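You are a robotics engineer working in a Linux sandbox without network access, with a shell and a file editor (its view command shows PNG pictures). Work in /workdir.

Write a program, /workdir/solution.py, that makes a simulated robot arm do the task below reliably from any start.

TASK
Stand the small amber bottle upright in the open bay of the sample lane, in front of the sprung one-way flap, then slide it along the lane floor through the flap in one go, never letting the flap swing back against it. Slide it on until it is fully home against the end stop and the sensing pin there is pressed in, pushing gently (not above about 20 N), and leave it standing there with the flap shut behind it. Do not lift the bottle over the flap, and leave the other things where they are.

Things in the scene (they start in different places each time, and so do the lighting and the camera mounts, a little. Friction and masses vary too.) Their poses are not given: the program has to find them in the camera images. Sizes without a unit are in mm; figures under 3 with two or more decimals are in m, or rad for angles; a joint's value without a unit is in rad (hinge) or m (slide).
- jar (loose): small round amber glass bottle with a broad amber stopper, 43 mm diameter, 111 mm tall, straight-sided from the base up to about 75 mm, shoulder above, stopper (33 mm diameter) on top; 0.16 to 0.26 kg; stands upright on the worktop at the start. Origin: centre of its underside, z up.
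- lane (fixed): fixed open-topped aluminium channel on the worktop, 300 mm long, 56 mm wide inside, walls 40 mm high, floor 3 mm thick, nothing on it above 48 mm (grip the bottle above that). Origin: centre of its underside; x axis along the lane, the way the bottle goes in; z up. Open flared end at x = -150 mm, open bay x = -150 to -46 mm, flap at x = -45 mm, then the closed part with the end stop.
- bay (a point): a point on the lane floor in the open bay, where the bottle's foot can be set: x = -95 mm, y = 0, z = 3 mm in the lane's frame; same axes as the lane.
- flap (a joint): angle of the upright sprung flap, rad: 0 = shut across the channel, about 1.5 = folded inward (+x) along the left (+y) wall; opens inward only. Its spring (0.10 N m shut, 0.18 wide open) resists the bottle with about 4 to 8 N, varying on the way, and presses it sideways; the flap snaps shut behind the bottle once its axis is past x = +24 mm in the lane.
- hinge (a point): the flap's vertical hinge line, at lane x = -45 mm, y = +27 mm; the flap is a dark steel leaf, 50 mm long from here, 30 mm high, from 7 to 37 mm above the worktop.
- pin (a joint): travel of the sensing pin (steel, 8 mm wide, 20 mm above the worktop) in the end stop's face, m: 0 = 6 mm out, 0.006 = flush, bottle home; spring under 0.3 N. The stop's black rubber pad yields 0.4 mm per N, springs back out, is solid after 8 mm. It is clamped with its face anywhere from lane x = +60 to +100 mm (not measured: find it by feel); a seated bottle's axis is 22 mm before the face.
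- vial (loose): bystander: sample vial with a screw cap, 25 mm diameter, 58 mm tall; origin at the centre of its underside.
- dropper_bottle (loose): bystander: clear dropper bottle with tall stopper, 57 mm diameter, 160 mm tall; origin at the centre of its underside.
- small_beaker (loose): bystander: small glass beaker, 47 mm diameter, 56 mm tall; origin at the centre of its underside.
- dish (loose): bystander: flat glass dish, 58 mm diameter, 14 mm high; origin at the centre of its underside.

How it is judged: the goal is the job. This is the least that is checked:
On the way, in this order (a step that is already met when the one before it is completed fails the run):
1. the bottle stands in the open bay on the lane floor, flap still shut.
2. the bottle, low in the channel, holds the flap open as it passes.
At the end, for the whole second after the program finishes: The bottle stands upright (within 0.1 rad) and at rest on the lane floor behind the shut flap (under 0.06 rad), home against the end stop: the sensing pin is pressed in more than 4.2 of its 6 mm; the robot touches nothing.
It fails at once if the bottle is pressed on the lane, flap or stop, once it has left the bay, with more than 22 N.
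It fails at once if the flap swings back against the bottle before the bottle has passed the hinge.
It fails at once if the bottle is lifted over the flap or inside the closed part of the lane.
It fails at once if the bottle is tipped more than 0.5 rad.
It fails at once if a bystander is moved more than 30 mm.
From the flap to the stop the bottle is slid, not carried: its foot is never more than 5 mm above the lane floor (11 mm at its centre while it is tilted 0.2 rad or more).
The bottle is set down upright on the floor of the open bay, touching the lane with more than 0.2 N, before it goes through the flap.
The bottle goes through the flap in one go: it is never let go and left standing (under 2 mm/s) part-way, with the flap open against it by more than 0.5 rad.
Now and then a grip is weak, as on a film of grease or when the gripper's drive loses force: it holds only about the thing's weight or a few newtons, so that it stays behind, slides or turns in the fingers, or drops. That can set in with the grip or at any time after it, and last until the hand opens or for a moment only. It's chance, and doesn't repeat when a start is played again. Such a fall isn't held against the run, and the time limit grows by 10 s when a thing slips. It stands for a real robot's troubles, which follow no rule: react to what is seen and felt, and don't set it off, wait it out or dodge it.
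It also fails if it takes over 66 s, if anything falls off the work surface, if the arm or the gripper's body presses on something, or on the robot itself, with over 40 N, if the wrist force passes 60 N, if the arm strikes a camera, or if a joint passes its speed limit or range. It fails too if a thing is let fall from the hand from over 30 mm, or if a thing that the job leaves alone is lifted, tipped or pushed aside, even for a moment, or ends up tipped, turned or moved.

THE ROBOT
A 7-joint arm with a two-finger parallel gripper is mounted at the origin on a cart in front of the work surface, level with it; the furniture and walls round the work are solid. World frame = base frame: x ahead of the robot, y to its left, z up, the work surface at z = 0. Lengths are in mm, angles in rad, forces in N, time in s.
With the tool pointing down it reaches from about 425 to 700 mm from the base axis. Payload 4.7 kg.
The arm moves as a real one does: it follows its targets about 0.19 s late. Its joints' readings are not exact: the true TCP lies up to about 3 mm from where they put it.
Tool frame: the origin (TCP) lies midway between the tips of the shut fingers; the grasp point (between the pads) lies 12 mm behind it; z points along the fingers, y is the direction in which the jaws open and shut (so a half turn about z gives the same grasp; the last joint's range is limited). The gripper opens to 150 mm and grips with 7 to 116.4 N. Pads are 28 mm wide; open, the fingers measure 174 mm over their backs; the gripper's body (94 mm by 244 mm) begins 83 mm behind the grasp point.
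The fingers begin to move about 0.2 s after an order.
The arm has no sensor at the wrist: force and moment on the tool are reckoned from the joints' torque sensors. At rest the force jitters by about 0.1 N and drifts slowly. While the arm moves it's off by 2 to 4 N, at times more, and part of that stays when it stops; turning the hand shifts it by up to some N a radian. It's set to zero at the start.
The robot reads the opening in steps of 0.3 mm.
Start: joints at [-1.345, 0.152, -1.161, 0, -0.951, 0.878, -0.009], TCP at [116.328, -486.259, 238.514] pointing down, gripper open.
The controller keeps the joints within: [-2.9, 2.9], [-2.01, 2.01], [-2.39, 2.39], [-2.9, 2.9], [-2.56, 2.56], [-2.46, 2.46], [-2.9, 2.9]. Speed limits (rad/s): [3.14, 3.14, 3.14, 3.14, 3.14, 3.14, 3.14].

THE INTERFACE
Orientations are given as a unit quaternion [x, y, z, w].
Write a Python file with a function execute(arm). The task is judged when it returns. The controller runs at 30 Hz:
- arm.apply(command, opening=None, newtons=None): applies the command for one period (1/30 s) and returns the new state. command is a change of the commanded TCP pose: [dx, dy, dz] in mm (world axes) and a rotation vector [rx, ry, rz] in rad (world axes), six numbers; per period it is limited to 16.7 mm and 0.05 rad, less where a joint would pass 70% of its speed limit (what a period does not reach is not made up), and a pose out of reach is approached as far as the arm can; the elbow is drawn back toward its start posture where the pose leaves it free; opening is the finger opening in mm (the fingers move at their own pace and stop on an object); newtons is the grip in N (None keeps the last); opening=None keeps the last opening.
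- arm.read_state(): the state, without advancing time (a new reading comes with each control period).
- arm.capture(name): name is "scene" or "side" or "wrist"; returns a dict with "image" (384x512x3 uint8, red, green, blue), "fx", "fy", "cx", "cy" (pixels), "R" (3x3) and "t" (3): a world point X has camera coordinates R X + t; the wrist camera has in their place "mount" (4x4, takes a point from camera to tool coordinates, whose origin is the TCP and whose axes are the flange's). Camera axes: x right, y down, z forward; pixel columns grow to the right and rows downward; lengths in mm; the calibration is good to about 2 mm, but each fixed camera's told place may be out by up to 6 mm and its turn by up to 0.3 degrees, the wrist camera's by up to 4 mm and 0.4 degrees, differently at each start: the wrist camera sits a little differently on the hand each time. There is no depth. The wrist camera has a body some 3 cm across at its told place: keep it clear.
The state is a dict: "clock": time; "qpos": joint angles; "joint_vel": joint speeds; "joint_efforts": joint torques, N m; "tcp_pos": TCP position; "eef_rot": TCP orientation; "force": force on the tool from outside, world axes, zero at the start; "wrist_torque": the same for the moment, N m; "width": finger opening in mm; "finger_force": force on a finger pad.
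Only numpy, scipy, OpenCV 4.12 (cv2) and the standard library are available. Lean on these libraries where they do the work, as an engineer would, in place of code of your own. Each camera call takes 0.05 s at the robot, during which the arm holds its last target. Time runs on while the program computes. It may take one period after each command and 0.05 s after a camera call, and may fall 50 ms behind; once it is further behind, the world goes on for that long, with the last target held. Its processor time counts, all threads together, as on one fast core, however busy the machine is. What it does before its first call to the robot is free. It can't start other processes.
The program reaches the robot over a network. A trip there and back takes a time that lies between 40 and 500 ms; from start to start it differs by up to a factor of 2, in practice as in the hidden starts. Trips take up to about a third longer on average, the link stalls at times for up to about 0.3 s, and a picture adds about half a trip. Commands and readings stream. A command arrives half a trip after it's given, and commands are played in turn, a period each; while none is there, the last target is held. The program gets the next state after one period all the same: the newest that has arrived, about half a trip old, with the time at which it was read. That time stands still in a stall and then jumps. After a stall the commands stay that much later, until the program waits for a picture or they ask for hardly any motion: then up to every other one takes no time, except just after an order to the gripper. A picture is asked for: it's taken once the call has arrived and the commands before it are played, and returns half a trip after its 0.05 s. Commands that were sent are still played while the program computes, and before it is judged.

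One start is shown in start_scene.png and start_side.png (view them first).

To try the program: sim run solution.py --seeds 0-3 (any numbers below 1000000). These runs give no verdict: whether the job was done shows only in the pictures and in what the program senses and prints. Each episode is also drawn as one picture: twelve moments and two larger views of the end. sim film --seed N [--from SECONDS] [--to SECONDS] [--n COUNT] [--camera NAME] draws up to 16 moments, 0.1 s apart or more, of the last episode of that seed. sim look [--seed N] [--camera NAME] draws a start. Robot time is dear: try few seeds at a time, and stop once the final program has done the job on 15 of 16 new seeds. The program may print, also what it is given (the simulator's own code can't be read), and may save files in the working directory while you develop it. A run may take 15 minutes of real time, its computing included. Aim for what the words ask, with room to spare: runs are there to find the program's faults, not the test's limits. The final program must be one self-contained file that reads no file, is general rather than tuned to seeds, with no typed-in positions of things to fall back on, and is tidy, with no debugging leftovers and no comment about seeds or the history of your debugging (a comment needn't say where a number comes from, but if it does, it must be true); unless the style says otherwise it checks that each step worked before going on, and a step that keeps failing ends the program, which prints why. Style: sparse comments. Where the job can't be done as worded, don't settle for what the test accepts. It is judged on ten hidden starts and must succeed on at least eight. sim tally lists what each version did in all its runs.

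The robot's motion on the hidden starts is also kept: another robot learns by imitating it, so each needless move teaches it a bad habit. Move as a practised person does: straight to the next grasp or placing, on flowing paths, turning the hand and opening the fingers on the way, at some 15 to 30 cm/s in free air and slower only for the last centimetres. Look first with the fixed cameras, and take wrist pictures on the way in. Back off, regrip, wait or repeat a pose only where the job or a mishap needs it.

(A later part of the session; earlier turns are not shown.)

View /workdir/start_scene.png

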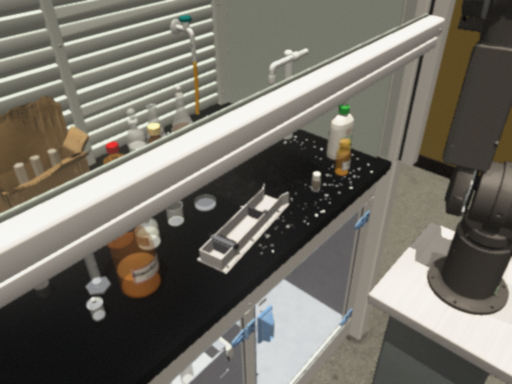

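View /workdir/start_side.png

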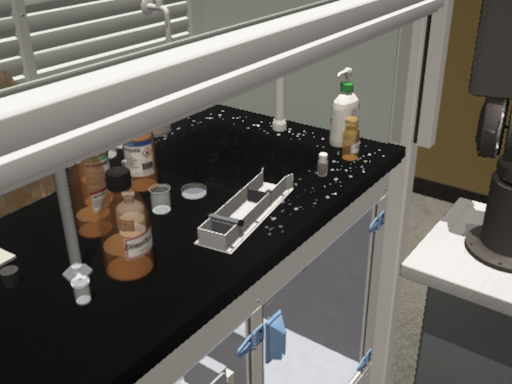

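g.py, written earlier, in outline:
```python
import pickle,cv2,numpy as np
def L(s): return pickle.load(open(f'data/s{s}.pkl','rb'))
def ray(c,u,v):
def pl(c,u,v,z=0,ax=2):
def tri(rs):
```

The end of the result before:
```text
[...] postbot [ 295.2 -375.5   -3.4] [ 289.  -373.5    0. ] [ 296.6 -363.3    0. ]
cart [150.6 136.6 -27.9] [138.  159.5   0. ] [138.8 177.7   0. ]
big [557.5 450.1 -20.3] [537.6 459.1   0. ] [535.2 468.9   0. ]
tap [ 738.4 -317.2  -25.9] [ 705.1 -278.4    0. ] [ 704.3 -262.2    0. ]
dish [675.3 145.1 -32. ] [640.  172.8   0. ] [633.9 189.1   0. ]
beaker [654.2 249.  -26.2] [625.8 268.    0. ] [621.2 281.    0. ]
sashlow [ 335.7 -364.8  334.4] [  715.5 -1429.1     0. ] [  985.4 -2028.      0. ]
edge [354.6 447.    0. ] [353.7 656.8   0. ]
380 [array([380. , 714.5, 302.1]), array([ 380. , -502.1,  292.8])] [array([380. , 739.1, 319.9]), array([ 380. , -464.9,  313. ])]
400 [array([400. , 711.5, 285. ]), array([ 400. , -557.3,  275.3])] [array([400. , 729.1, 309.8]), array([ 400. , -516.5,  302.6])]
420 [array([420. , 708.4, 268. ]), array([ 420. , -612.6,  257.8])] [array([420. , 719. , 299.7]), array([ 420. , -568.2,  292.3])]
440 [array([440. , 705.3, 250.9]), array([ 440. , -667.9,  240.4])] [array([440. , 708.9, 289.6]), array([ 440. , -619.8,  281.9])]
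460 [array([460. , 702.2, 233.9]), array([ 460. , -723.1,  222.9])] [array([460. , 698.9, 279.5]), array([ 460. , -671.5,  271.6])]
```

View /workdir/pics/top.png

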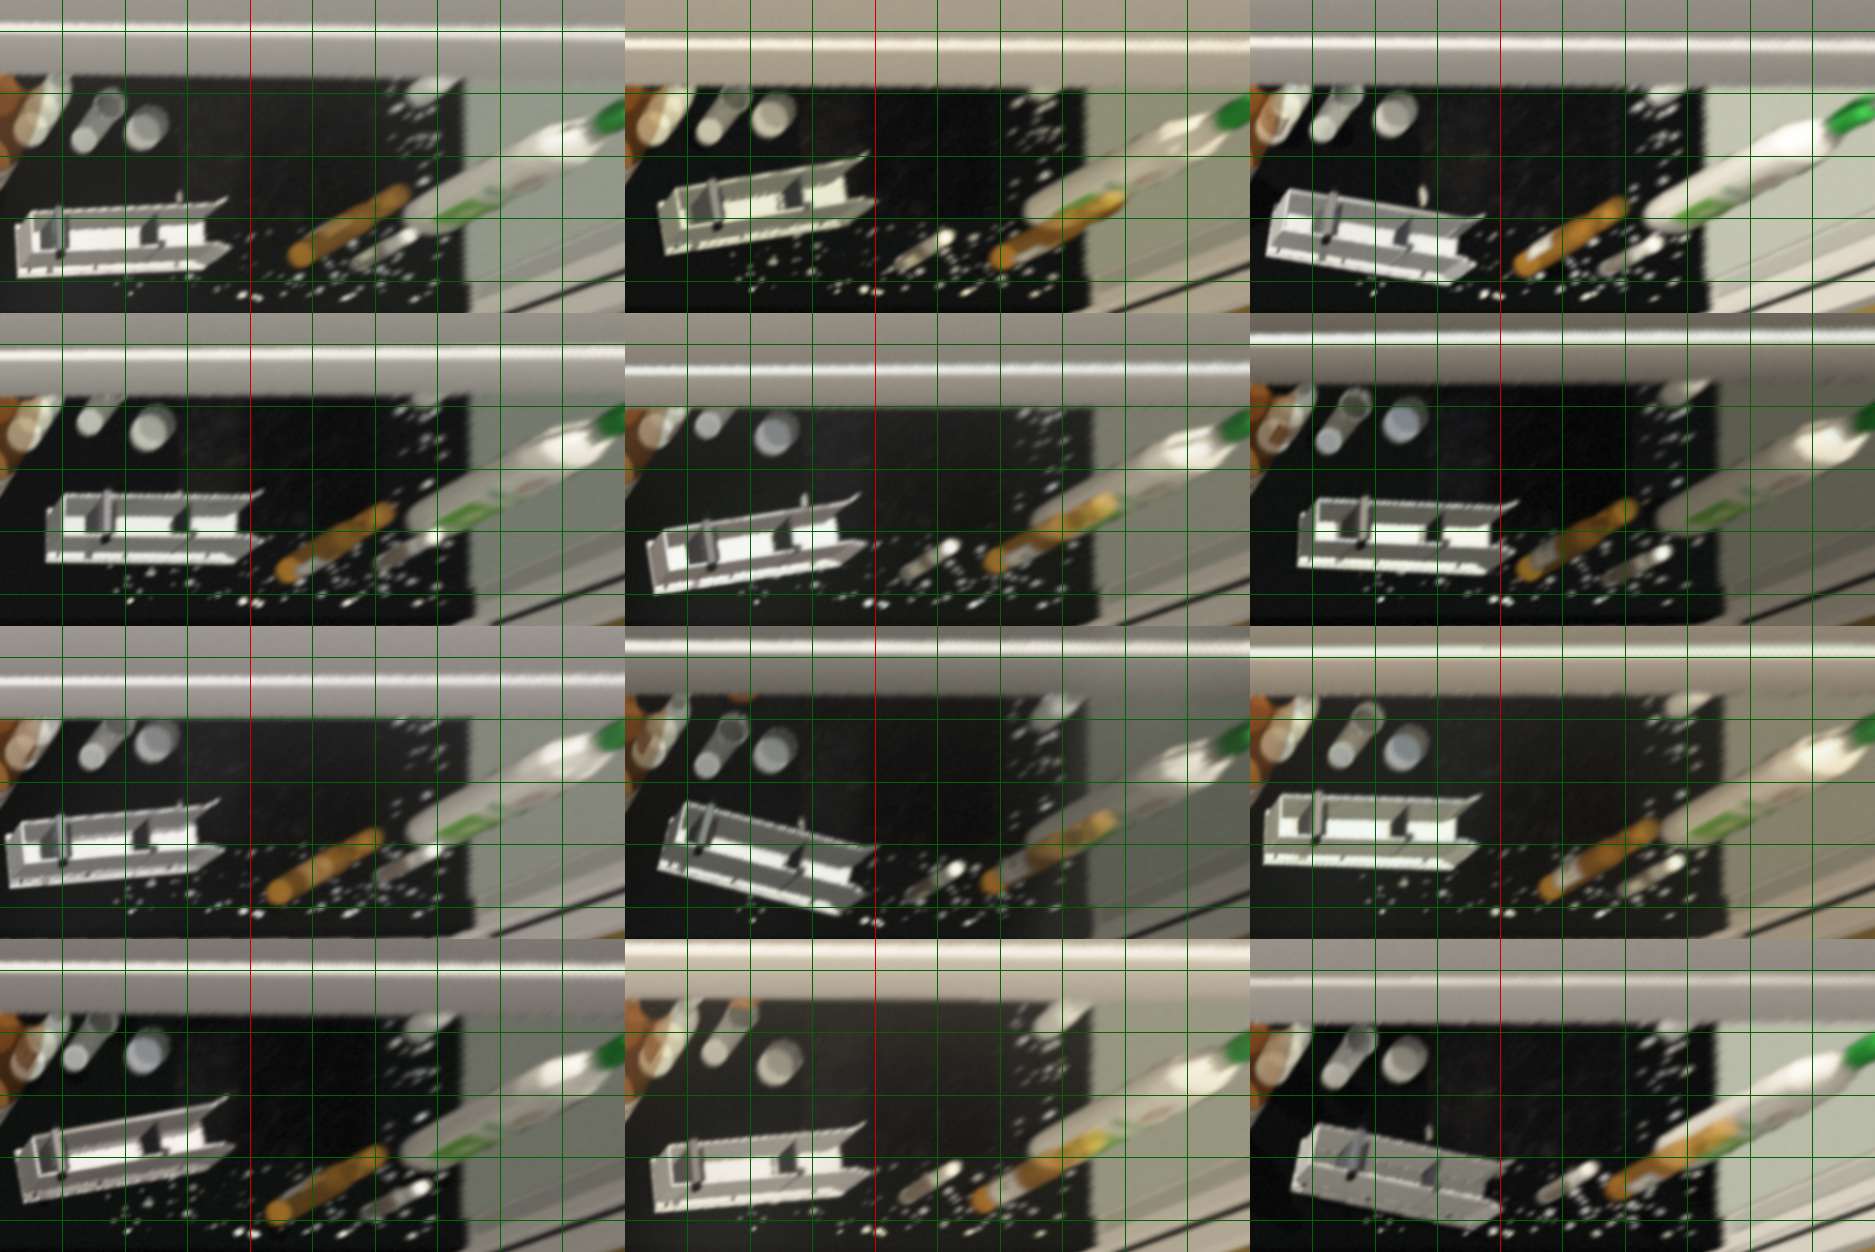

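```bash
cd /workdir; sim look --seed 0 --camera foo; cat > probe2.py <<'E'
import numpy as np, pickle
from scipy.spatial.transform import Rotation as Ro
def execute(arm):
    s=arm.read_state();log=[];pics=[]
    p0=np.array([116.328,-486.259,238.514]);R0=Ro.from_quat(s['eef_rot'])
    print(s)
    er=np.array([np.cos(-1.345),np.sin(-1.345),0]);et=np.array([-er[1],er[0],0]);ez=np.array([0,0,1.])
    p=np.zeros(3);R=Ro.identity()
    for dp,rv,n in[(-60*ez,-.5*et,45),(-60*ez-60*et,-.4*et+.3*er+.4*ez,45),(-100*ez+20*er,-.75*et-.15*er,45),(-40*ez+100*er+60*et,-.9*et,45)]:
        R1=Ro.from_rotvec(rv);w=(R1*R.inv()).as_rotvec();t=np.linspace(0,1,n+1);u=np.diff(3*t*t-2*t**3)
        for k in list(u)+[0]*10:
            c=np.r_[(dp-p)*k,w*k];s=arm.apply(c);log.append((c,s))
        p=dp;R=R1
        pics.append(({n:arm.capture(n) for n in('scene','wrist')},s))
        print(s['clock'],s['qpos'].round(2),s['tcp_pos'].round(1),(p0+dp).round(1),s['force'].round(1))
    pickle.dump((log,pics),open('data/kin.pkl','wb'))
E
sim run probe2.py --seeds 0
```

```text
seed 0: ran (9.99 s)
  peaks (forces smoothed over 0.04 s; joint_speed as a share of its limit): {'wrist_N': 4.05, 'joint_speed': 0.71}
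  printed:
    {'clock': 0.0, 'qpos': array([-1.3459584 ,  0.15913621, -1.17162089,  0.00449405, -0.95630817,
            0.87458765, -0.00932457]), 'joint_vel': array([-0.00083321, -0.01188832,  0.02082812, -0.00094066,  0.00385879,
            0.02465508,  0.00033762]), 'joint_efforts': array([-1.19827486e-03, -2.86709324e+01,  2.28220394e+01, -9.22602367e-01,
            2.75626980e+00,  5.61410002e-02,  3.59196176e-03]), 'tcp_pos': array([ 116.83038012, -481.21325697,  229.44370935]), 'eef_rot': array([ 0.61919669,  0.78516885,  0.00798444, -0.00644889]), 'force': array([0., 0., 0.]), 'wrist_torque': array([-0.00292537, -0.00189223, -0.00440021]), 'finger_force': 0.0, 'width': 149.961}
    1.8 [-1.35 -0.38 -1.89  0.   -0.85  0.28 -0.01] [ 116.  -484.5  177.8] [ 116.3 -486.3  178.5] [ 1.1 -0.1 -2.8]
    3.975 [-1.9  -0.06 -1.64  0.49 -0.89  0.59 -1.  ] [  55.9 -499.4  176.9] [  57.9 -499.7  178.5] [-4.  -0.7 -1.7]
    6.1417 [-1.05 -0.5  -2.24 -0.47 -0.71  0.06  0.52] [ 128.1 -502.9  138.5] [ 120.8 -505.8  138.5] [-0.2 -1.9 -4.7]
    8.3083 [-1.09 -0.39 -2.13 -0.39 -0.58 -0.03  0.49] [ 196.5 -569.8  198. ] [ 197.2 -570.3  198.5] [-0.8 -3.1 -3.4]
seed 0 drawn, picture: /workdir/pics/film_13_0.png
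1 run
refused: cameras: scene, side, wrist
```

```bash
cd /workdir; cat > kin.py <<'E'
import pickle,numpy as np,cv2
from scipy.spatial.transform import Rotation as Ro
from scipy.optimize import least_squares
np.set_printoptions(precision=3,suppress=True,linewidth=200)
log,pics=pickle.load(open('data/kin.pkl','rb'))
Q=np.array([s['qpos'] for c,s in log]);P=np.array([s['tcp_pos'] for c,s in log]);RR=Ro.from_quat([s['eef_rot'] for c,s in log])
import itertools
best=[]
for s4,s7 in itertools.product((1,-1),(1,-1)):
    ax=np.array([[0,0,1],[0,1,0],[0,-1,0],[0,0,s4],[0,-1,0],[0,1,0],[0,0,s7]],float)
    R=Ro.identity(len(Q));Rs=[]
    for i in range(7): R=R*Ro.from_rotvec(Q[:,i:i+1]*ax[i]);Rs.append(R.as_matrix())
    E=R.inv()*RR;e=(E.mean().inv()*E).magnitude().max();print(s4,s7,e,E.mean().as_rotvec())
    if e<.02:
        A=np.concatenate([r[:,:,[0,2]] for r in Rs[:3]]+[Rs[3][:,:,:2],Rs[4][:,:,[0,2]],Rs[5][:,:,[0,2]],Rs[0][:,:,1:2]],2).reshape(-1,13)
        x=np.linalg.lstsq(A,P.ravel(),rcond=None)[0];print(x,np.abs(A@x-P.ravel()).max())
cv2.imwrite('pics/k.png',np.vstack([np.hstack([p[n]['image'][...,::-1] for p,s in pics]) for n in('scene','wrist')]))
C=np.cumsum([c for c,s in log],0)
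for i in range(0,110,3):print(i,log[i][1]['clock'],C[i,:3]+[116.328,-486.259,238.514],P[i],log[i][1]['force'])
E
python3 kin.py
```

View /workdir/pics/k.png

```text
1 1 7.092144133659074e-16 [ 0. -0. -0.]
[  0.   241.04  -0.   341.6    0.   372.33  -0.    -5.53   0.   114.84  -0.   362.05  10.14] 1.3926637620897964e-12
1 -1 1.8746425267869313 [ 0.    -0.    -0.124]
-1 1 0.8381387631691769 [-0.024 -0.269 -0.143]
-1 -1 1.829665485612446 [-0.044  0.    -0.259]
0 0.0 [ 116.328 -486.259  238.426] [ 116.83  -481.213  229.444] [0. 0. 0.]
3 0.1 [ 116.328 -486.259  237.176] [ 117.085 -482.219  230.435] [ 0.812 -1.924  2.805]
6 0.1917 [ 116.328 -486.259  234.61 ] [ 116.969 -481.737  230.608] [-0.401 -0.717  3.273]
9 0.2917 [ 116.328 -486.259  230.942] [ 117.257 -483.058  231.739] [-0.68  -2.091  0.925]
12 0.3917 [ 116.328 -486.259  226.385] [ 117.293 -484.848  232.635] [-0.686 -1.925  2.412]
15 0.5 [ 116.328 -486.259  221.152] [ 116.836 -484.941  230.639] [-0.44  -2.411  1.345]
18 0.6 [ 116.328 -486.259  215.458] [ 116.098 -481.672  226.692] [-0.515 -0.401  0.873]
21 0.6917 [ 116.328 -486.259  209.514] [ 116.093 -481.69   222.341] [-0.964 -1.001  1.816]
24 0.8 [ 116.328 -486.259  203.535] [ 116.067 -481.552  216.637] [-0.44   0.579  1.845]
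27 0.9 [ 116.328 -486.259  197.733] [ 116.044 -481.397  210.867] [ 0.214 -0.295  1.606]
30 0.9917 [ 116.328 -486.259  192.323] [ 116.009 -481.263  205.394] [ 1.518 -0.206  0.735]
33 1.0917 [ 116.328 -486.259  187.517] [ 115.972 -481.109  199.41 ] [ 0.023 -1.22   0.798]
36 1.1917 [ 116.328 -486.259  183.529] [ 115.932 -480.96   193.647] [ 0.209 -0.326  0.295]
39 1.3 [ 116.328 -486.259  180.572] [ 115.873 -480.786  187.875] [-0.478 -1.793  1.47 ]
42 1.3917 [ 116.328 -486.259  178.859] [ 115.828 -480.653  183.607] [-0.451 -0.511 -1.329]
45 1.4917 [ 116.328 -486.259  178.514] [ 115.787 -480.526  179.837] [ 0.34  -0.963 -1.048]
48 1.5917 [ 116.328 -486.259  178.514] [ 115.813 -480.696  177.291] [-0.342 -0.07  -0.923]
51 1.7 [ 116.328 -486.259  178.514] [ 116.084 -483.056  177.4  ] [ 0.18  -0.258 -1.903]
54 1.8 [ 116.328 -486.259  178.514] [ 116.027 -484.526  177.826] [ 1.074 -0.076 -2.78 ]
57 2.2417 [ 115.583 -486.43   178.514] [ 116.04  -486.138  178.397] [ 0.997  0.754 -3.685]
60 2.3417 [ 113.486 -486.912  178.514] [ 116.066 -486.209  178.445] [ 1.142  0.862 -4.019]
63 2.4417 [ 110.246 -487.656  178.514] [ 116.384 -486.304  178.563] [ 0.144  0.545 -3.716]
66 2.5417 [ 106.071 -488.615  178.514] [ 117.532 -486.218  178.54 ] [ 1.363 -0.209 -3.548]
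69 2.6417 [ 101.167 -489.742  178.514] [ 114.324 -485.889  176.766] [ 2.63  -1.424 -1.722]
72 2.7333 [  95.744 -490.987  178.514] [ 110.757 -485.315  174.483] [ 0.629 -1.313 -3.418]
75 2.8333 [  90.009 -492.305  178.514] [ 106.295 -487.402  175.088] [ 0.493 -1.17  -1.575]
78 2.9417 [  84.17  -493.646  178.514] [  98.035 -489.265  174.642] [ 3.163 -0.329 -0.323]
81 3.0333 [  78.435 -494.964  178.514] [  90.342 -490.441  173.878] [ 0.861 -0.333 -2.572]
84 3.1417 [  73.012 -496.209  178.514] [  83.59  -491.889  173.623] [-0.029 -2.558 -2.198]
87 3.2417 [  68.108 -497.336  178.514] [  77.878 -493.139  173.408] [-0.533 -1.222 -0.36 ]
90 3.3417 [  63.933 -498.295  178.514] [  72.324 -494.459  173.309] [-1.941 -0.606 -0.902]
93 3.4333 [  60.693 -499.039  178.514] [  67.436 -495.606  173.244] [-2.913 -0.876 -1.774]
96 3.5333 [  58.596 -499.521  178.514] [  62.124 -496.788  173.197] [-3.001  1.279 -0.999]
99 3.6333 [  57.851 -499.692  178.514] [  56.591 -497.91   173.171] [-2.245 -1.672 -2.464]
102 3.7417 [  57.851 -499.692  178.514] [  53.239 -498.628  173.355] [-3.258 -0.232 -2.474]
105 3.8333 [  57.851 -499.692  178.514] [  54.286 -498.818  174.912] [-3.183 -1.381 -1.684]
108 3.9417 [  57.851 -499.692  178.514] [  55.535 -499.362  176.617] [-4.219 -0.555 -1.85 ]
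```

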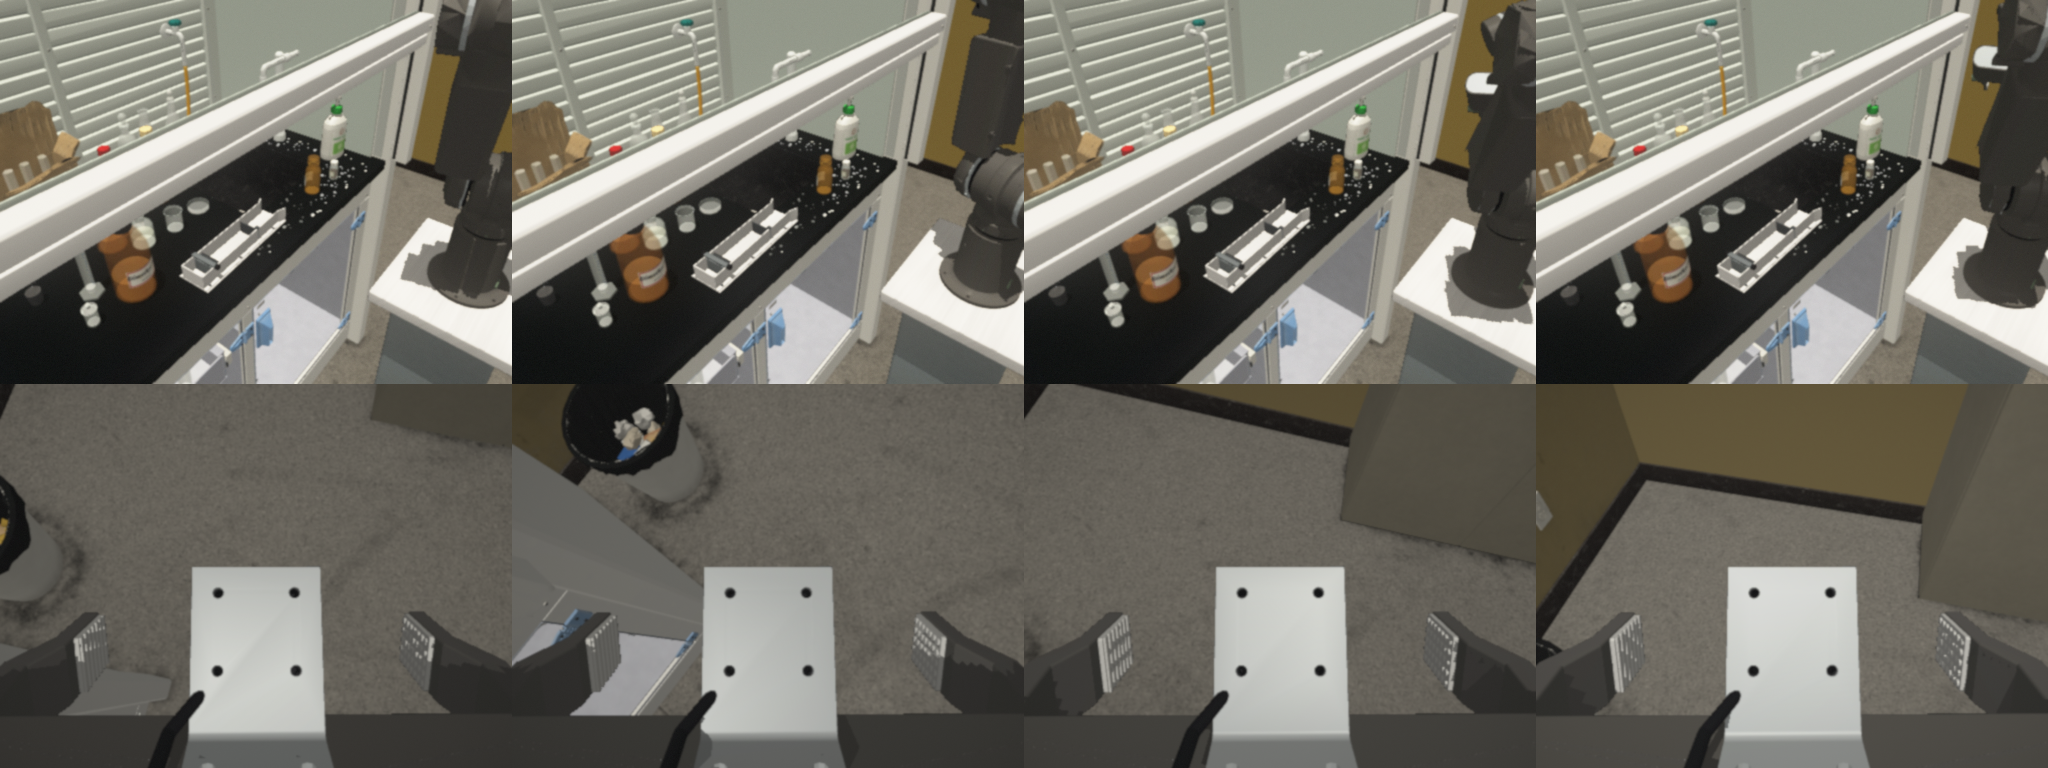

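```bash
cd /workdir; cat > model.py <<'E'
import pickle,numpy as np
from scipy.spatial.transform import Rotation as Ro
np.set_printoptions(precision=3,suppress=True,linewidth=200)
AX=np.array([[0,0,1],[0,1,0],[0,-1,0],[0,0,1],[0,-1,0],[0,1,0],[0,0,1]],float)
OFF=np.array([[0,10.14,241.04],[0,0,341.6],[0,0,372.33],[0,-5.53,0],[0,0,114.84],[0,0,362.05],[0,0,0]])
Q0=np.array([-1.345,0.152,-1.161,0,-0.951,0.878,-0.009]);LIM=np.array([2.9,2.01,2.39,2.9,2.56,2.46,2.9])
def fk(q):
    R=np.eye(3);p=np.zeros(3);P=[];A=[];M=Ro.from_rotvec(AX*q[:,None]).as_matrix()
    for i in range(7):
        P.append(p);A.append(R@AX[i]);R=R@M[i];p=p+R@OFF[i]
    P=np.array(P);A=np.array(A)
    return p,R,P,np.vstack([np.cross(A,p-P).T/1000,A.T])
def step(q,p,R,g,it=4):
    for k in range(it):
        p1,R1,P,J=fk(q);e=np.r_[(p-p1)/1000,Ro.from_matrix(R@R1.T).as_rotvec()]
        Ji=J.T@np.linalg.inv(J@J.T+1e-5*np.eye(6));dq=Ji@e
        if k==0:dq+=g*(np.eye(7)-Ji@J)@(Q0-q)
        q=np.clip(q+dq,-LIM,LIM)
    return q
if __name__=='__main__':
    log,pics=pickle.load(open('data/kin.pkl','rb'))
    for i in range(0,len(log),11):
        q=log[i][1]['qpos'];n=np.linalg.svd(fk(q)[3])[2][-1];n*=np.sign(n[4]);print(i,q,n,n@(q-Q0))
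    for g in(0,.003,.01,.03,.1,.3):
        q=Q0.copy();p,R=fk(q)[:2];o=[]
        for c,s in log:
            p=p+c[:3];R=Ro.from_rotvec(c[3:]).as_matrix()@R;q=step(q,p,R,g);o.append(q)
        print(g,[ (o[i]-log[min(i+3,219)][1]['qpos'])[4:6] for i in(54,109,164,219)])
E
python3 model.py
cat > sash.py <<'E'
from g import *
rows=[]
for n in('scene','side'):
  for s in range(12):
    c=L(s)[n];o=-c['R'].T@c['t']
    Z,Y=np.meshgrid(np.arange(300,460,.125),np.arange(250,400,5.))
    uv=proj(c,np.stack([0*Z+320,Y,Z],-1)).astype('f4');im=cv2.remap(c['image'][...,::-1].copy(),uv[...,0],uv[...,1],cv2.INTER_LINEAR)
    pr=np.median(im.mean(2),0);z=Z[0,np.argmax(pr>(pr[:40].mean()+pr[380:420].mean())/2)]
    print(n,o,z,round((z-o[2])/(320-o[0]),3));rows.append(im)
im=np.vstack(rows)
for z in range(300,460,10):cv2.line(im,((z-300)*8,350),((z-300)*8,370),(0,0,255));cv2.putText(im,str(z),((z-300)*8,365),0,.5,(0,0,255))
cv2.imwrite('pics/sash.png',im)
E
python3 sash.py
```

View /workdir/pics/sash.png

```text
0 [-1.346  0.159 -1.172  0.004 -0.956  0.875 -0.009] [ 0.    -0.17  -0.332 -0.     0.732  0.57  -0.   ] -0.003520013712233081
11 [-1.346  0.137 -1.189  0.004 -0.953  0.853 -0.009] [ 0.    -0.169 -0.329 -0.     0.732  0.572 -0.   ] -0.0037326007507859555
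22 [-1.346  0.005 -1.365  0.003 -0.937  0.713 -0.009] [ 0.    -0.164 -0.302 -0.     0.73   0.591 -0.   ] -0.0019827402289925144
33 [-1.346 -0.177 -1.615  0.003 -0.905  0.508 -0.009] [ 0.    -0.162 -0.272 -0.     0.723  0.613  0.   ] -0.016170432342340658
44 [-1.346 -0.332 -1.831  0.003 -0.866  0.337 -0.009] [ 0.    -0.167 -0.253 -0.     0.716  0.629  0.   ] -0.02909702993284834
55 [-1.346 -0.378 -1.896  0.    -0.844  0.28  -0.009] [ 0.    -0.168 -0.248 -0.     0.714  0.633  0.   ] -0.031243185641695353
66 [-1.366 -0.378 -1.897  0.028 -0.844  0.279 -0.062] [ 0.005 -0.168 -0.248 -0.002  0.714  0.633  0.003] -0.03133092551034569
77 [-1.541 -0.341 -1.871  0.199 -0.844  0.327 -0.359] [ 0.034 -0.165 -0.247 -0.009  0.717  0.629  0.019] -0.028717875605249285
88 [-1.755 -0.226 -1.783  0.376 -0.862  0.443 -0.725] [ 0.055 -0.161 -0.247 -0.006  0.723  0.622  0.02 ] -0.030293245970793838
99 [-1.874 -0.104 -1.684  0.458 -0.879  0.549 -0.943] [ 0.058 -0.159 -0.252 -0.001  0.726  0.617  0.011] -0.018745367918970055
110 [-1.903 -0.054 -1.634  0.49  -0.894  0.59  -0.999] [ 0.058 -0.16  -0.256 -0.     0.727  0.615  0.006] -0.01940811170190878
121 [-1.898 -0.075 -1.653  0.491 -0.893  0.567 -0.984] [ 0.059 -0.16  -0.254 -0.     0.726  0.616  0.008] -0.028843691517735796
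132 [-1.812 -0.233 -1.827  0.453 -0.859  0.404 -0.853] [ 0.066 -0.163 -0.239 -0.007  0.722  0.624  0.027] -0.06408601636527751
143 [-1.564 -0.423 -2.04   0.233 -0.801  0.161 -0.456] [ 0.048 -0.172 -0.234 -0.02   0.71   0.638  0.039] -0.07893673726979201
154 [-1.182 -0.498 -2.187 -0.253 -0.742  0.045  0.239] [-0.064 -0.18  -0.226  0.042  0.702  0.642 -0.071] -0.07762635257193717
165 [-1.043 -0.504 -2.245 -0.493 -0.703  0.06   0.539] [-0.123 -0.176 -0.205  0.076  0.706  0.624 -0.134] -0.1447309922226301
176 [-1.047 -0.504 -2.246 -0.494 -0.698  0.061  0.538] [-0.123 -0.175 -0.205  0.077  0.707  0.623 -0.135] -0.14208123595142408
187 [-1.058 -0.477 -2.216 -0.47  -0.671  0.038  0.526] [-0.117 -0.165 -0.208  0.078  0.712  0.622 -0.128] -0.1380912879856553
198 [-1.073 -0.437 -2.172 -0.431 -0.631  0.006  0.508] [-0.107 -0.151 -0.212  0.077  0.719  0.62  -0.118] -0.12937293808372619
209 [-1.084 -0.403 -2.138 -0.397 -0.596 -0.02   0.491] [-0.098 -0.14  -0.216  0.076  0.724  0.618 -0.109] -0.11897111012182081
0 [array([-0.009, -0.009]), array([-0.01 , -0.009]), array([-0.013, -0.011]), array([-0.018, -0.017])]
0.003 [array([-0.007, -0.007]), array([-0.003, -0.003]), array([0.004, 0.003]), array([0.013, 0.009])]
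0.01 [array([-0.001, -0.002]), array([0.008, 0.007]), array([0.03 , 0.026]), array([0.053, 0.043])]
0.03 [array([0.009, 0.007]), array([0.019, 0.016]), array([0.063, 0.055]), array([0.085, 0.07 ])]
0.1 [array([0.021, 0.018]), array([0.018, 0.015]), array([0.096, 0.084]), array([0.088, 0.073])]
0.3 [array([0.024, 0.02 ]), array([0.015, 0.013]), array([0.107, 0.093]), array([0.087, 0.072])]
scene [-86.2 786.1 699.6] 348.375 -0.865
scene [-70.  804.5 702.2] 349.25 -0.905
scene [-90.8 785.8 708.2] 345.75 -0.882
scene [-81.3 797.5 712.4] 300.0 -1.028
scene [-74.8 808.3 723.9] 347.375 -0.954
scene [-79.3 813.8 700.8] 300.0 -1.004
scene [-68.4 814.  724.9] 334.375 -1.005
scene [-100.1  792.8  696.5] 347.25 -0.831
scene [-101.   805.6  719.7] 335.875 -0.912
scene [-89.6 818.3 700.1] 348.375 -0.859
scene [-99.3 807.3 698.4] 336.25 -0.864
scene [-98.9 809.9 720.5] 348.5 -0.888
side [-199.1 1030.3  612.3] 300.0 -0.602
side [-181.5 1035.3  635.5] 305.75 -0.658
side [-176.5 1030.2  630.6] 307.75 -0.65
side [-199.5 1027.8  627.3] 311.25 -0.608
side [-192.5 1036.6  636.1] 306.25 -0.644
side [-170.6 1025.1  621.4] 300.5 -0.654
side [-196.3 1025.2  636.5] 313.0 -0.627
side [-197.3 1011.3  606.6] 308.875 -0.575
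side [-170.6 1038.4  629.3] 306.125 -0.659
side [-180.4 1010.6  619.2] 347.375 -0.543
side [-184.5 1050.6  612.2] 323.125 -0.573
side [-193.9 1027.6  617.4] 305.875 -0.606
```

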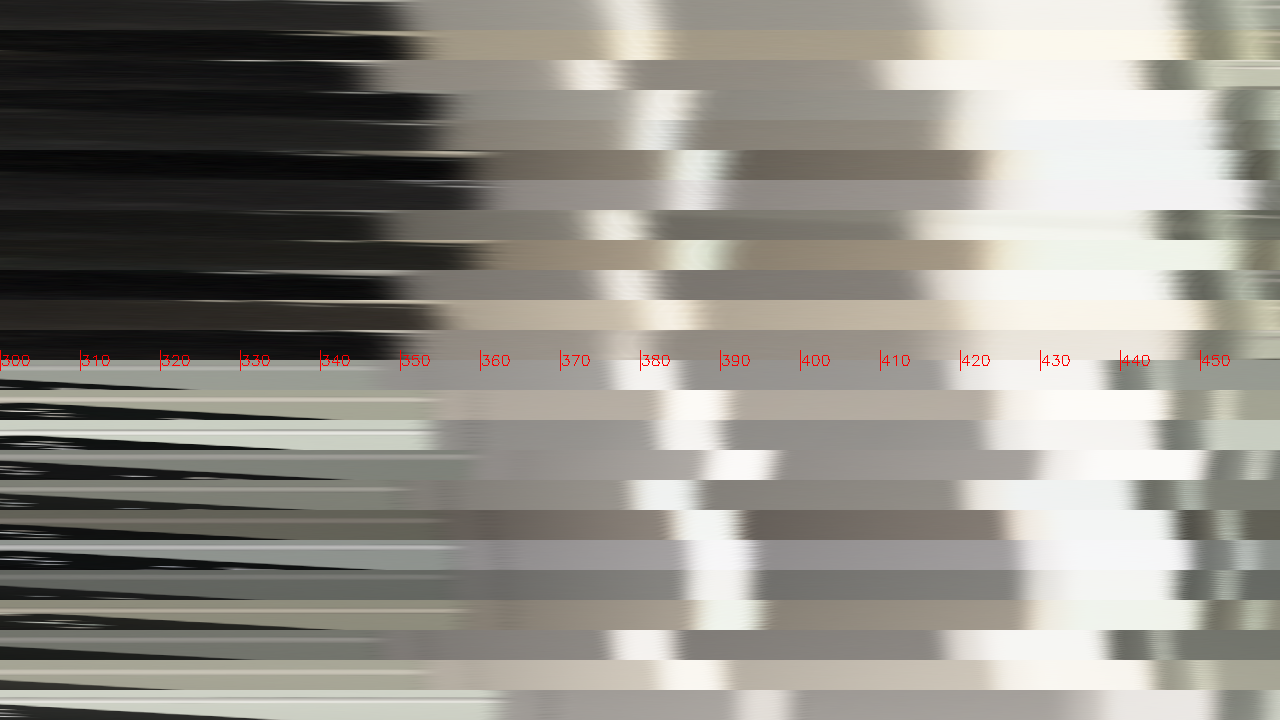

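```bash
cd /workdir; cat >> model.py <<'E'
def hand(th,ph):
    th,ph=np.radians([th,ph]);z=np.array([np.sin(th)*np.cos(ph),np.sin(th)*np.sin(ph),-np.cos(th)]);y=np.array([-np.sin(ph),np.cos(ph),0]);return np.c_[np.cross(y,z),y,z]
BODY=np.array([[x,y,z] for x in(-47,0,47) for y in np.linspace(-122,122,7) for z in(-95,-140,-190)])
def spheres(q,w=80):
    p,R,P,J=fk(q);t=np.linspace(0,1,8)[:,None];o=[]
    for a,b,r in[(P[1],P[2],70),(P[2],P[4],55),(P[4],P[5],55),(P[5],p-190*R[:,2],45)]: o.append(np.c_[a+t*(b-a),0*t+r])
    o.append(np.c_[p+BODY@R.T,np.zeros(len(BODY))]);o.append([np.r_[p+R@[-82,0,-202],25]])
    o.append([np.r_[p+R@[0,s*(w/2+6),z],15] for s in(1,-1) for z in(-12,-40,-70)])
    return np.vstack(o)
def box(S,lo,hi):
    d=np.maximum(np.array(lo)-S[:,:3],S[:,:3]-hi);return (np.linalg.norm(np.maximum(d,0),axis=1)+np.minimum(d.max(1),0)-S[:,3]).min()
def clear(q,w=80):
    S=spheres(q,w)
    return np.array([box(S,[287,-400,355],[345,2000,2000]),box(S,[280,-420,-900],[1200,-338,2000]),box(S,[460,-325,0],[540,-245,205]),box(S,[485,405,0],[590,510,250])])
E
cat > tab.py <<'E'
from model import *
def reach(g,th,ph):
    q=Q0.copy();p1=np.array(g)+12*hand(th,ph)[:,2];a1=np.degrees(np.arctan2(p1[1],p1[0]));r1=np.hypot(*p1[:2])
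    A=np.array([500,-76.5,238,0,0]);B=np.array([r1,a1,p1[2],th,ph-a1])
    for t in np.linspace(0,1,25):
        r,a,z,T,D=A+(B-A)*t;p=np.array([r*np.cos(np.radians(a)),r*np.sin(np.radians(a)),z]);q=step(q,p,hand(T,a+D),.015,3)
    return q
import model;model.LIM[2]=3
for g in[(430,-200,70),(425,-50,70),(440,110,72),(520,90,72),(450,300,72),(520,260,72)]:
    print(g);print('   ',*[f'{p:10d}' for p in range(-60,61,15)])
    for th in(30,35,40,45,50,60,70,80):
        o=[]
        for ph in range(-60,61,15):
            q=reach(g,th,ph);o.append(f'{-q[2]:5.2f}/{clear(q).min():4.0f}')
        print(th,' ',*o)
E
python3 tab.py
```

```text
(430, -200, 70)
           -60        -45        -30        -15          0         15         30         45         60
30    2.08/ -82  2.16/ -73  2.19/ -46  2.18/ -30  2.13/ -25  2.03/ -30  1.90/ -46  1.75/ -73  1.60/ -84
35    2.16/ -81  2.26/ -56  2.29/ -24  2.28/  -4  2.22/   2  2.10/ -16  1.94/ -38  1.77/ -59  1.59/ -91
40    2.24/ -62  2.37/ -32  2.39/  -0  2.38/  21  2.31/  15  2.16/ -19  1.98/ -39  1.78/ -47  1.58/ -84
45    2.32/ -45  2.47/  -6  2.50/  26  2.50/  27  2.40/  15  2.22/ -21  2.01/ -35  1.79/ -45  1.56/ -81
50    2.38/ -21  2.58/  21  2.64/  38  2.62/  27  2.48/  15  2.27/ -21  2.03/ -36  1.79/ -45  1.55/ -82
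60    2.47/  26  2.73/  49  2.93/  38  2.84/  27  2.61/  15  2.34/ -20  2.06/ -37  1.78/ -46  1.51/ -77
70    2.51/  53  2.80/  49  3.00/  29  2.95/  27  2.67/  15  2.36/ -20  2.06/ -39  1.76/ -44  1.46/ -80
80    2.48/  53  2.76/  49  3.00/  54  2.90/  27  2.64/  15  2.34/ -20  2.03/ -35  1.72/ -48  1.41/ -80
(425, -50, 70)
           -60        -45        -30        -15          0         15         30         45         60
30    2.05/ -81  2.17/ -69  2.26/ -41  2.29/ -26  2.28/ -20  2.24/ -26  2.16/ -41  2.04/ -69  1.90/ -80
35    2.10/ -73  2.24/ -51  2.35/ -19  2.39/   1  2.38/   7  2.33/   1  2.23/ -19  2.08/ -51  1.92/ -74
40    2.14/ -61  2.31/ -28  2.45/   4  2.50/  26  2.48/  33  2.43/  26  2.29/   4  2.12/ -28  1.93/ -62
45    2.17/ -41  2.38/  -2  2.55/  30  2.62/  53  2.60/  59  2.53/  53  2.35/  30  2.15/  -2  1.94/ -43
50    2.20/ -20  2.43/  24  2.64/  57  2.75/  75  2.73/  75  2.62/  75  2.41/  57  2.18/  23  1.94/ -22
60    2.23/  24  2.51/  76  2.79/  94  3.00/  75  3.00/  90  2.77/  82  2.48/  65  2.20/  41  1.94/ -29
70    2.23/  64  2.53/ 118  2.85/ 118  3.00/ 227  3.00/  82  2.83/  88  2.50/  65  2.20/  41  1.91/ -35
80    2.19/  78  2.49/ 134  2.79/ 147  3.00/ -56  3.00/ -13  2.78/  94  2.47/  65  2.16/  41  1.87/ -28
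(440, 110, 72)
           -60        -45        -30        -15          0         15         30         45         60
30    1.79/ -83  1.94/ -75  2.07/ -56  2.17/ -41  2.22/ -35  2.23/ -41  2.20/ -56  2.13/ -76  2.02/ -81
35    1.80/ -80  1.97/ -59  2.13/ -34  2.26/ -14  2.33/  -8  2.32/ -14  2.30/ -34  2.21/ -59  2.08/ -81
40    1.81/ -67  2.01/ -39  2.19/ -11  2.35/  11  2.44/  19  2.42/  11  2.40/ -11  2.29/ -39  2.13/ -68
45    1.82/ -55  2.03/ -15  2.25/  16  2.44/  38  2.56/  46  2.51/  38  2.51/  16  2.37/ -15  2.17/ -56
50    1.82/ -33  2.06/  10  2.29/  43  2.51/  66  2.68/  73  2.63/  66  2.62/  43  2.44/  12  2.21/ -32
60    1.80/  10  2.08/  61  2.35/  92  2.63/  92  2.89/  92  2.92/  92  2.80/  92  2.54/  65  2.26/  14
70    1.78/  52  2.07/ 109  2.37/ 116  2.67/ 116  2.97/ 116  3.00/  88  2.90/ 116  2.58/ 114  2.27/  53
80    1.74/  76  2.04/ 118  2.35/ 144  2.64/ 145  2.90/ 145  3.00/  53  2.85/ 144  2.55/ 126  2.24/  66
(520, 90, 72)
           -60        -45        -30        -15          0         15         30         45         60
30    1.63/ -81  1.79/ -75  1.92/ -83  2.01/ -79  2.06/ -83  2.06/ -83  2.01/ -82  1.93/ -67  1.80/ -79
35    1.65/ -75  1.83/ -83  1.99/ -82  2.11/ -73  2.16/ -72  2.15/ -76  2.11/ -82  2.00/ -80  1.85/ -77
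40    1.67/ -65  1.88/ -82  2.06/ -64  2.21/ -52  2.27/ -52  2.25/ -53  2.20/ -65  2.08/ -80  1.90/ -65
45    1.69/ -78  1.92/ -68  2.13/ -42  2.30/ -25  2.39/ -20  2.36/ -28  2.30/ -42  2.15/ -66  1.94/ -71
50    1.70/ -79  1.95/ -45  2.19/ -13  2.39/   6  2.52/  13  2.50/   5  2.40/ -12  2.21/ -44  1.98/ -80
60    1.70/ -33  1.99/   6  2.27/  43  2.53/  66  2.70/  73  2.71/  68  2.56/  48  2.30/  11  2.02/ -33
70    1.68/  -1  2.00/  50  2.31/  94  2.59/ 117  2.79/ 118  2.84/ 119  2.64/ 102  2.35/  55  2.04/  -2
80    1.65/  26  1.98/  72  2.29/ 111  2.57/ 134  2.78/ 145  2.83/ 145  2.63/ 113  2.34/  68  2.02/  15
(450, 300, 72)
           -60        -45        -30        -15          0         15         30         45         60
30    1.33/ -83  1.50/ -83  1.66/ -66  1.81/ -49  1.93/ -44  2.01/ -49  2.03/ -66  2.01/ -81  1.95/ -83
35    1.31/ -79  1.51/ -66  1.70/ -44  1.87/ -24  2.02/ -17  2.11/ -24  2.13/ -44  2.11/ -69  2.04/ -84
40    1.29/ -76  1.51/ -49  1.73/ -20  1.93/   1  2.10/   9  2.21/   1  2.23/ -20  2.21/ -51  2.12/ -78
45    1.27/ -57  1.51/ -23  1.75/  -4  1.98/  28  2.18/  37  2.32/  29  2.34/   7  2.32/ -26  2.21/ -64
50    1.24/ -40  1.51/  -6  1.77/   3  2.02/  36  2.25/  54  2.43/  57  2.48/  35  2.44/   3  2.29/ -43
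60    1.19/ -27  1.49/ -15  1.79/  16  2.08/  50  2.35/  54  2.58/  62  2.77/  83  2.64/  61  2.43/  10
70    1.13/ -24  1.47/  -7  1.79/  28  2.10/  50  2.40/  54  2.65/  62  2.81/  77  2.73/  84  2.49/  50
80    1.08/ -27  1.43/   1  1.76/  38  2.09/  50  2.39/  54  2.64/  62 -3.00/  42  2.73/  84  2.49/  54
(520, 260, 72)
           -60        -45        -30        -15          0         15         30         45         60
30    1.28/ -76  1.45/ -76  1.62/ -83  1.76/ -80  1.86/ -83  1.92/ -82  1.92/ -82  1.88/ -60  1.79/ -72
35    1.27/ -80  1.48/ -83  1.67/ -82  1.83/ -73  1.96/ -71  2.02/ -75  2.02/ -81  1.98/ -77  1.87/ -84
40    1.26/ -68  1.49/ -82  1.71/ -64  1.91/ -52  2.05/ -51  2.13/ -53  2.12/ -69  2.07/ -82  1.95/ -72
45    1.25/ -80  1.51/ -68  1.75/ -43  1.97/ -25  2.15/ -19  2.25/ -26  2.22/ -50  2.18/ -71  2.03/ -61
50    1.24/ -76  1.52/ -45  1.78/ -15  2.03/   5  2.24/  12  2.37/   6  2.36/ -19  2.28/ -49  2.10/ -74
60    1.20/ -41  1.52/ -29  1.82/  -8  2.11/   9  2.37/  27  2.54/  59  2.58/  49  2.45/  14  2.21/ -34
70    1.16/ -44  1.51/ -26  1.84/  -8  2.15/  11  2.43/  35  2.62/  71  2.70/  90  2.53/  60  2.26/   1
80    1.11/ -44  1.47/ -30  1.82/  -6  2.15/   9  2.43/  45  2.63/  82  2.70/  90  2.54/  64  2.26/   9
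```

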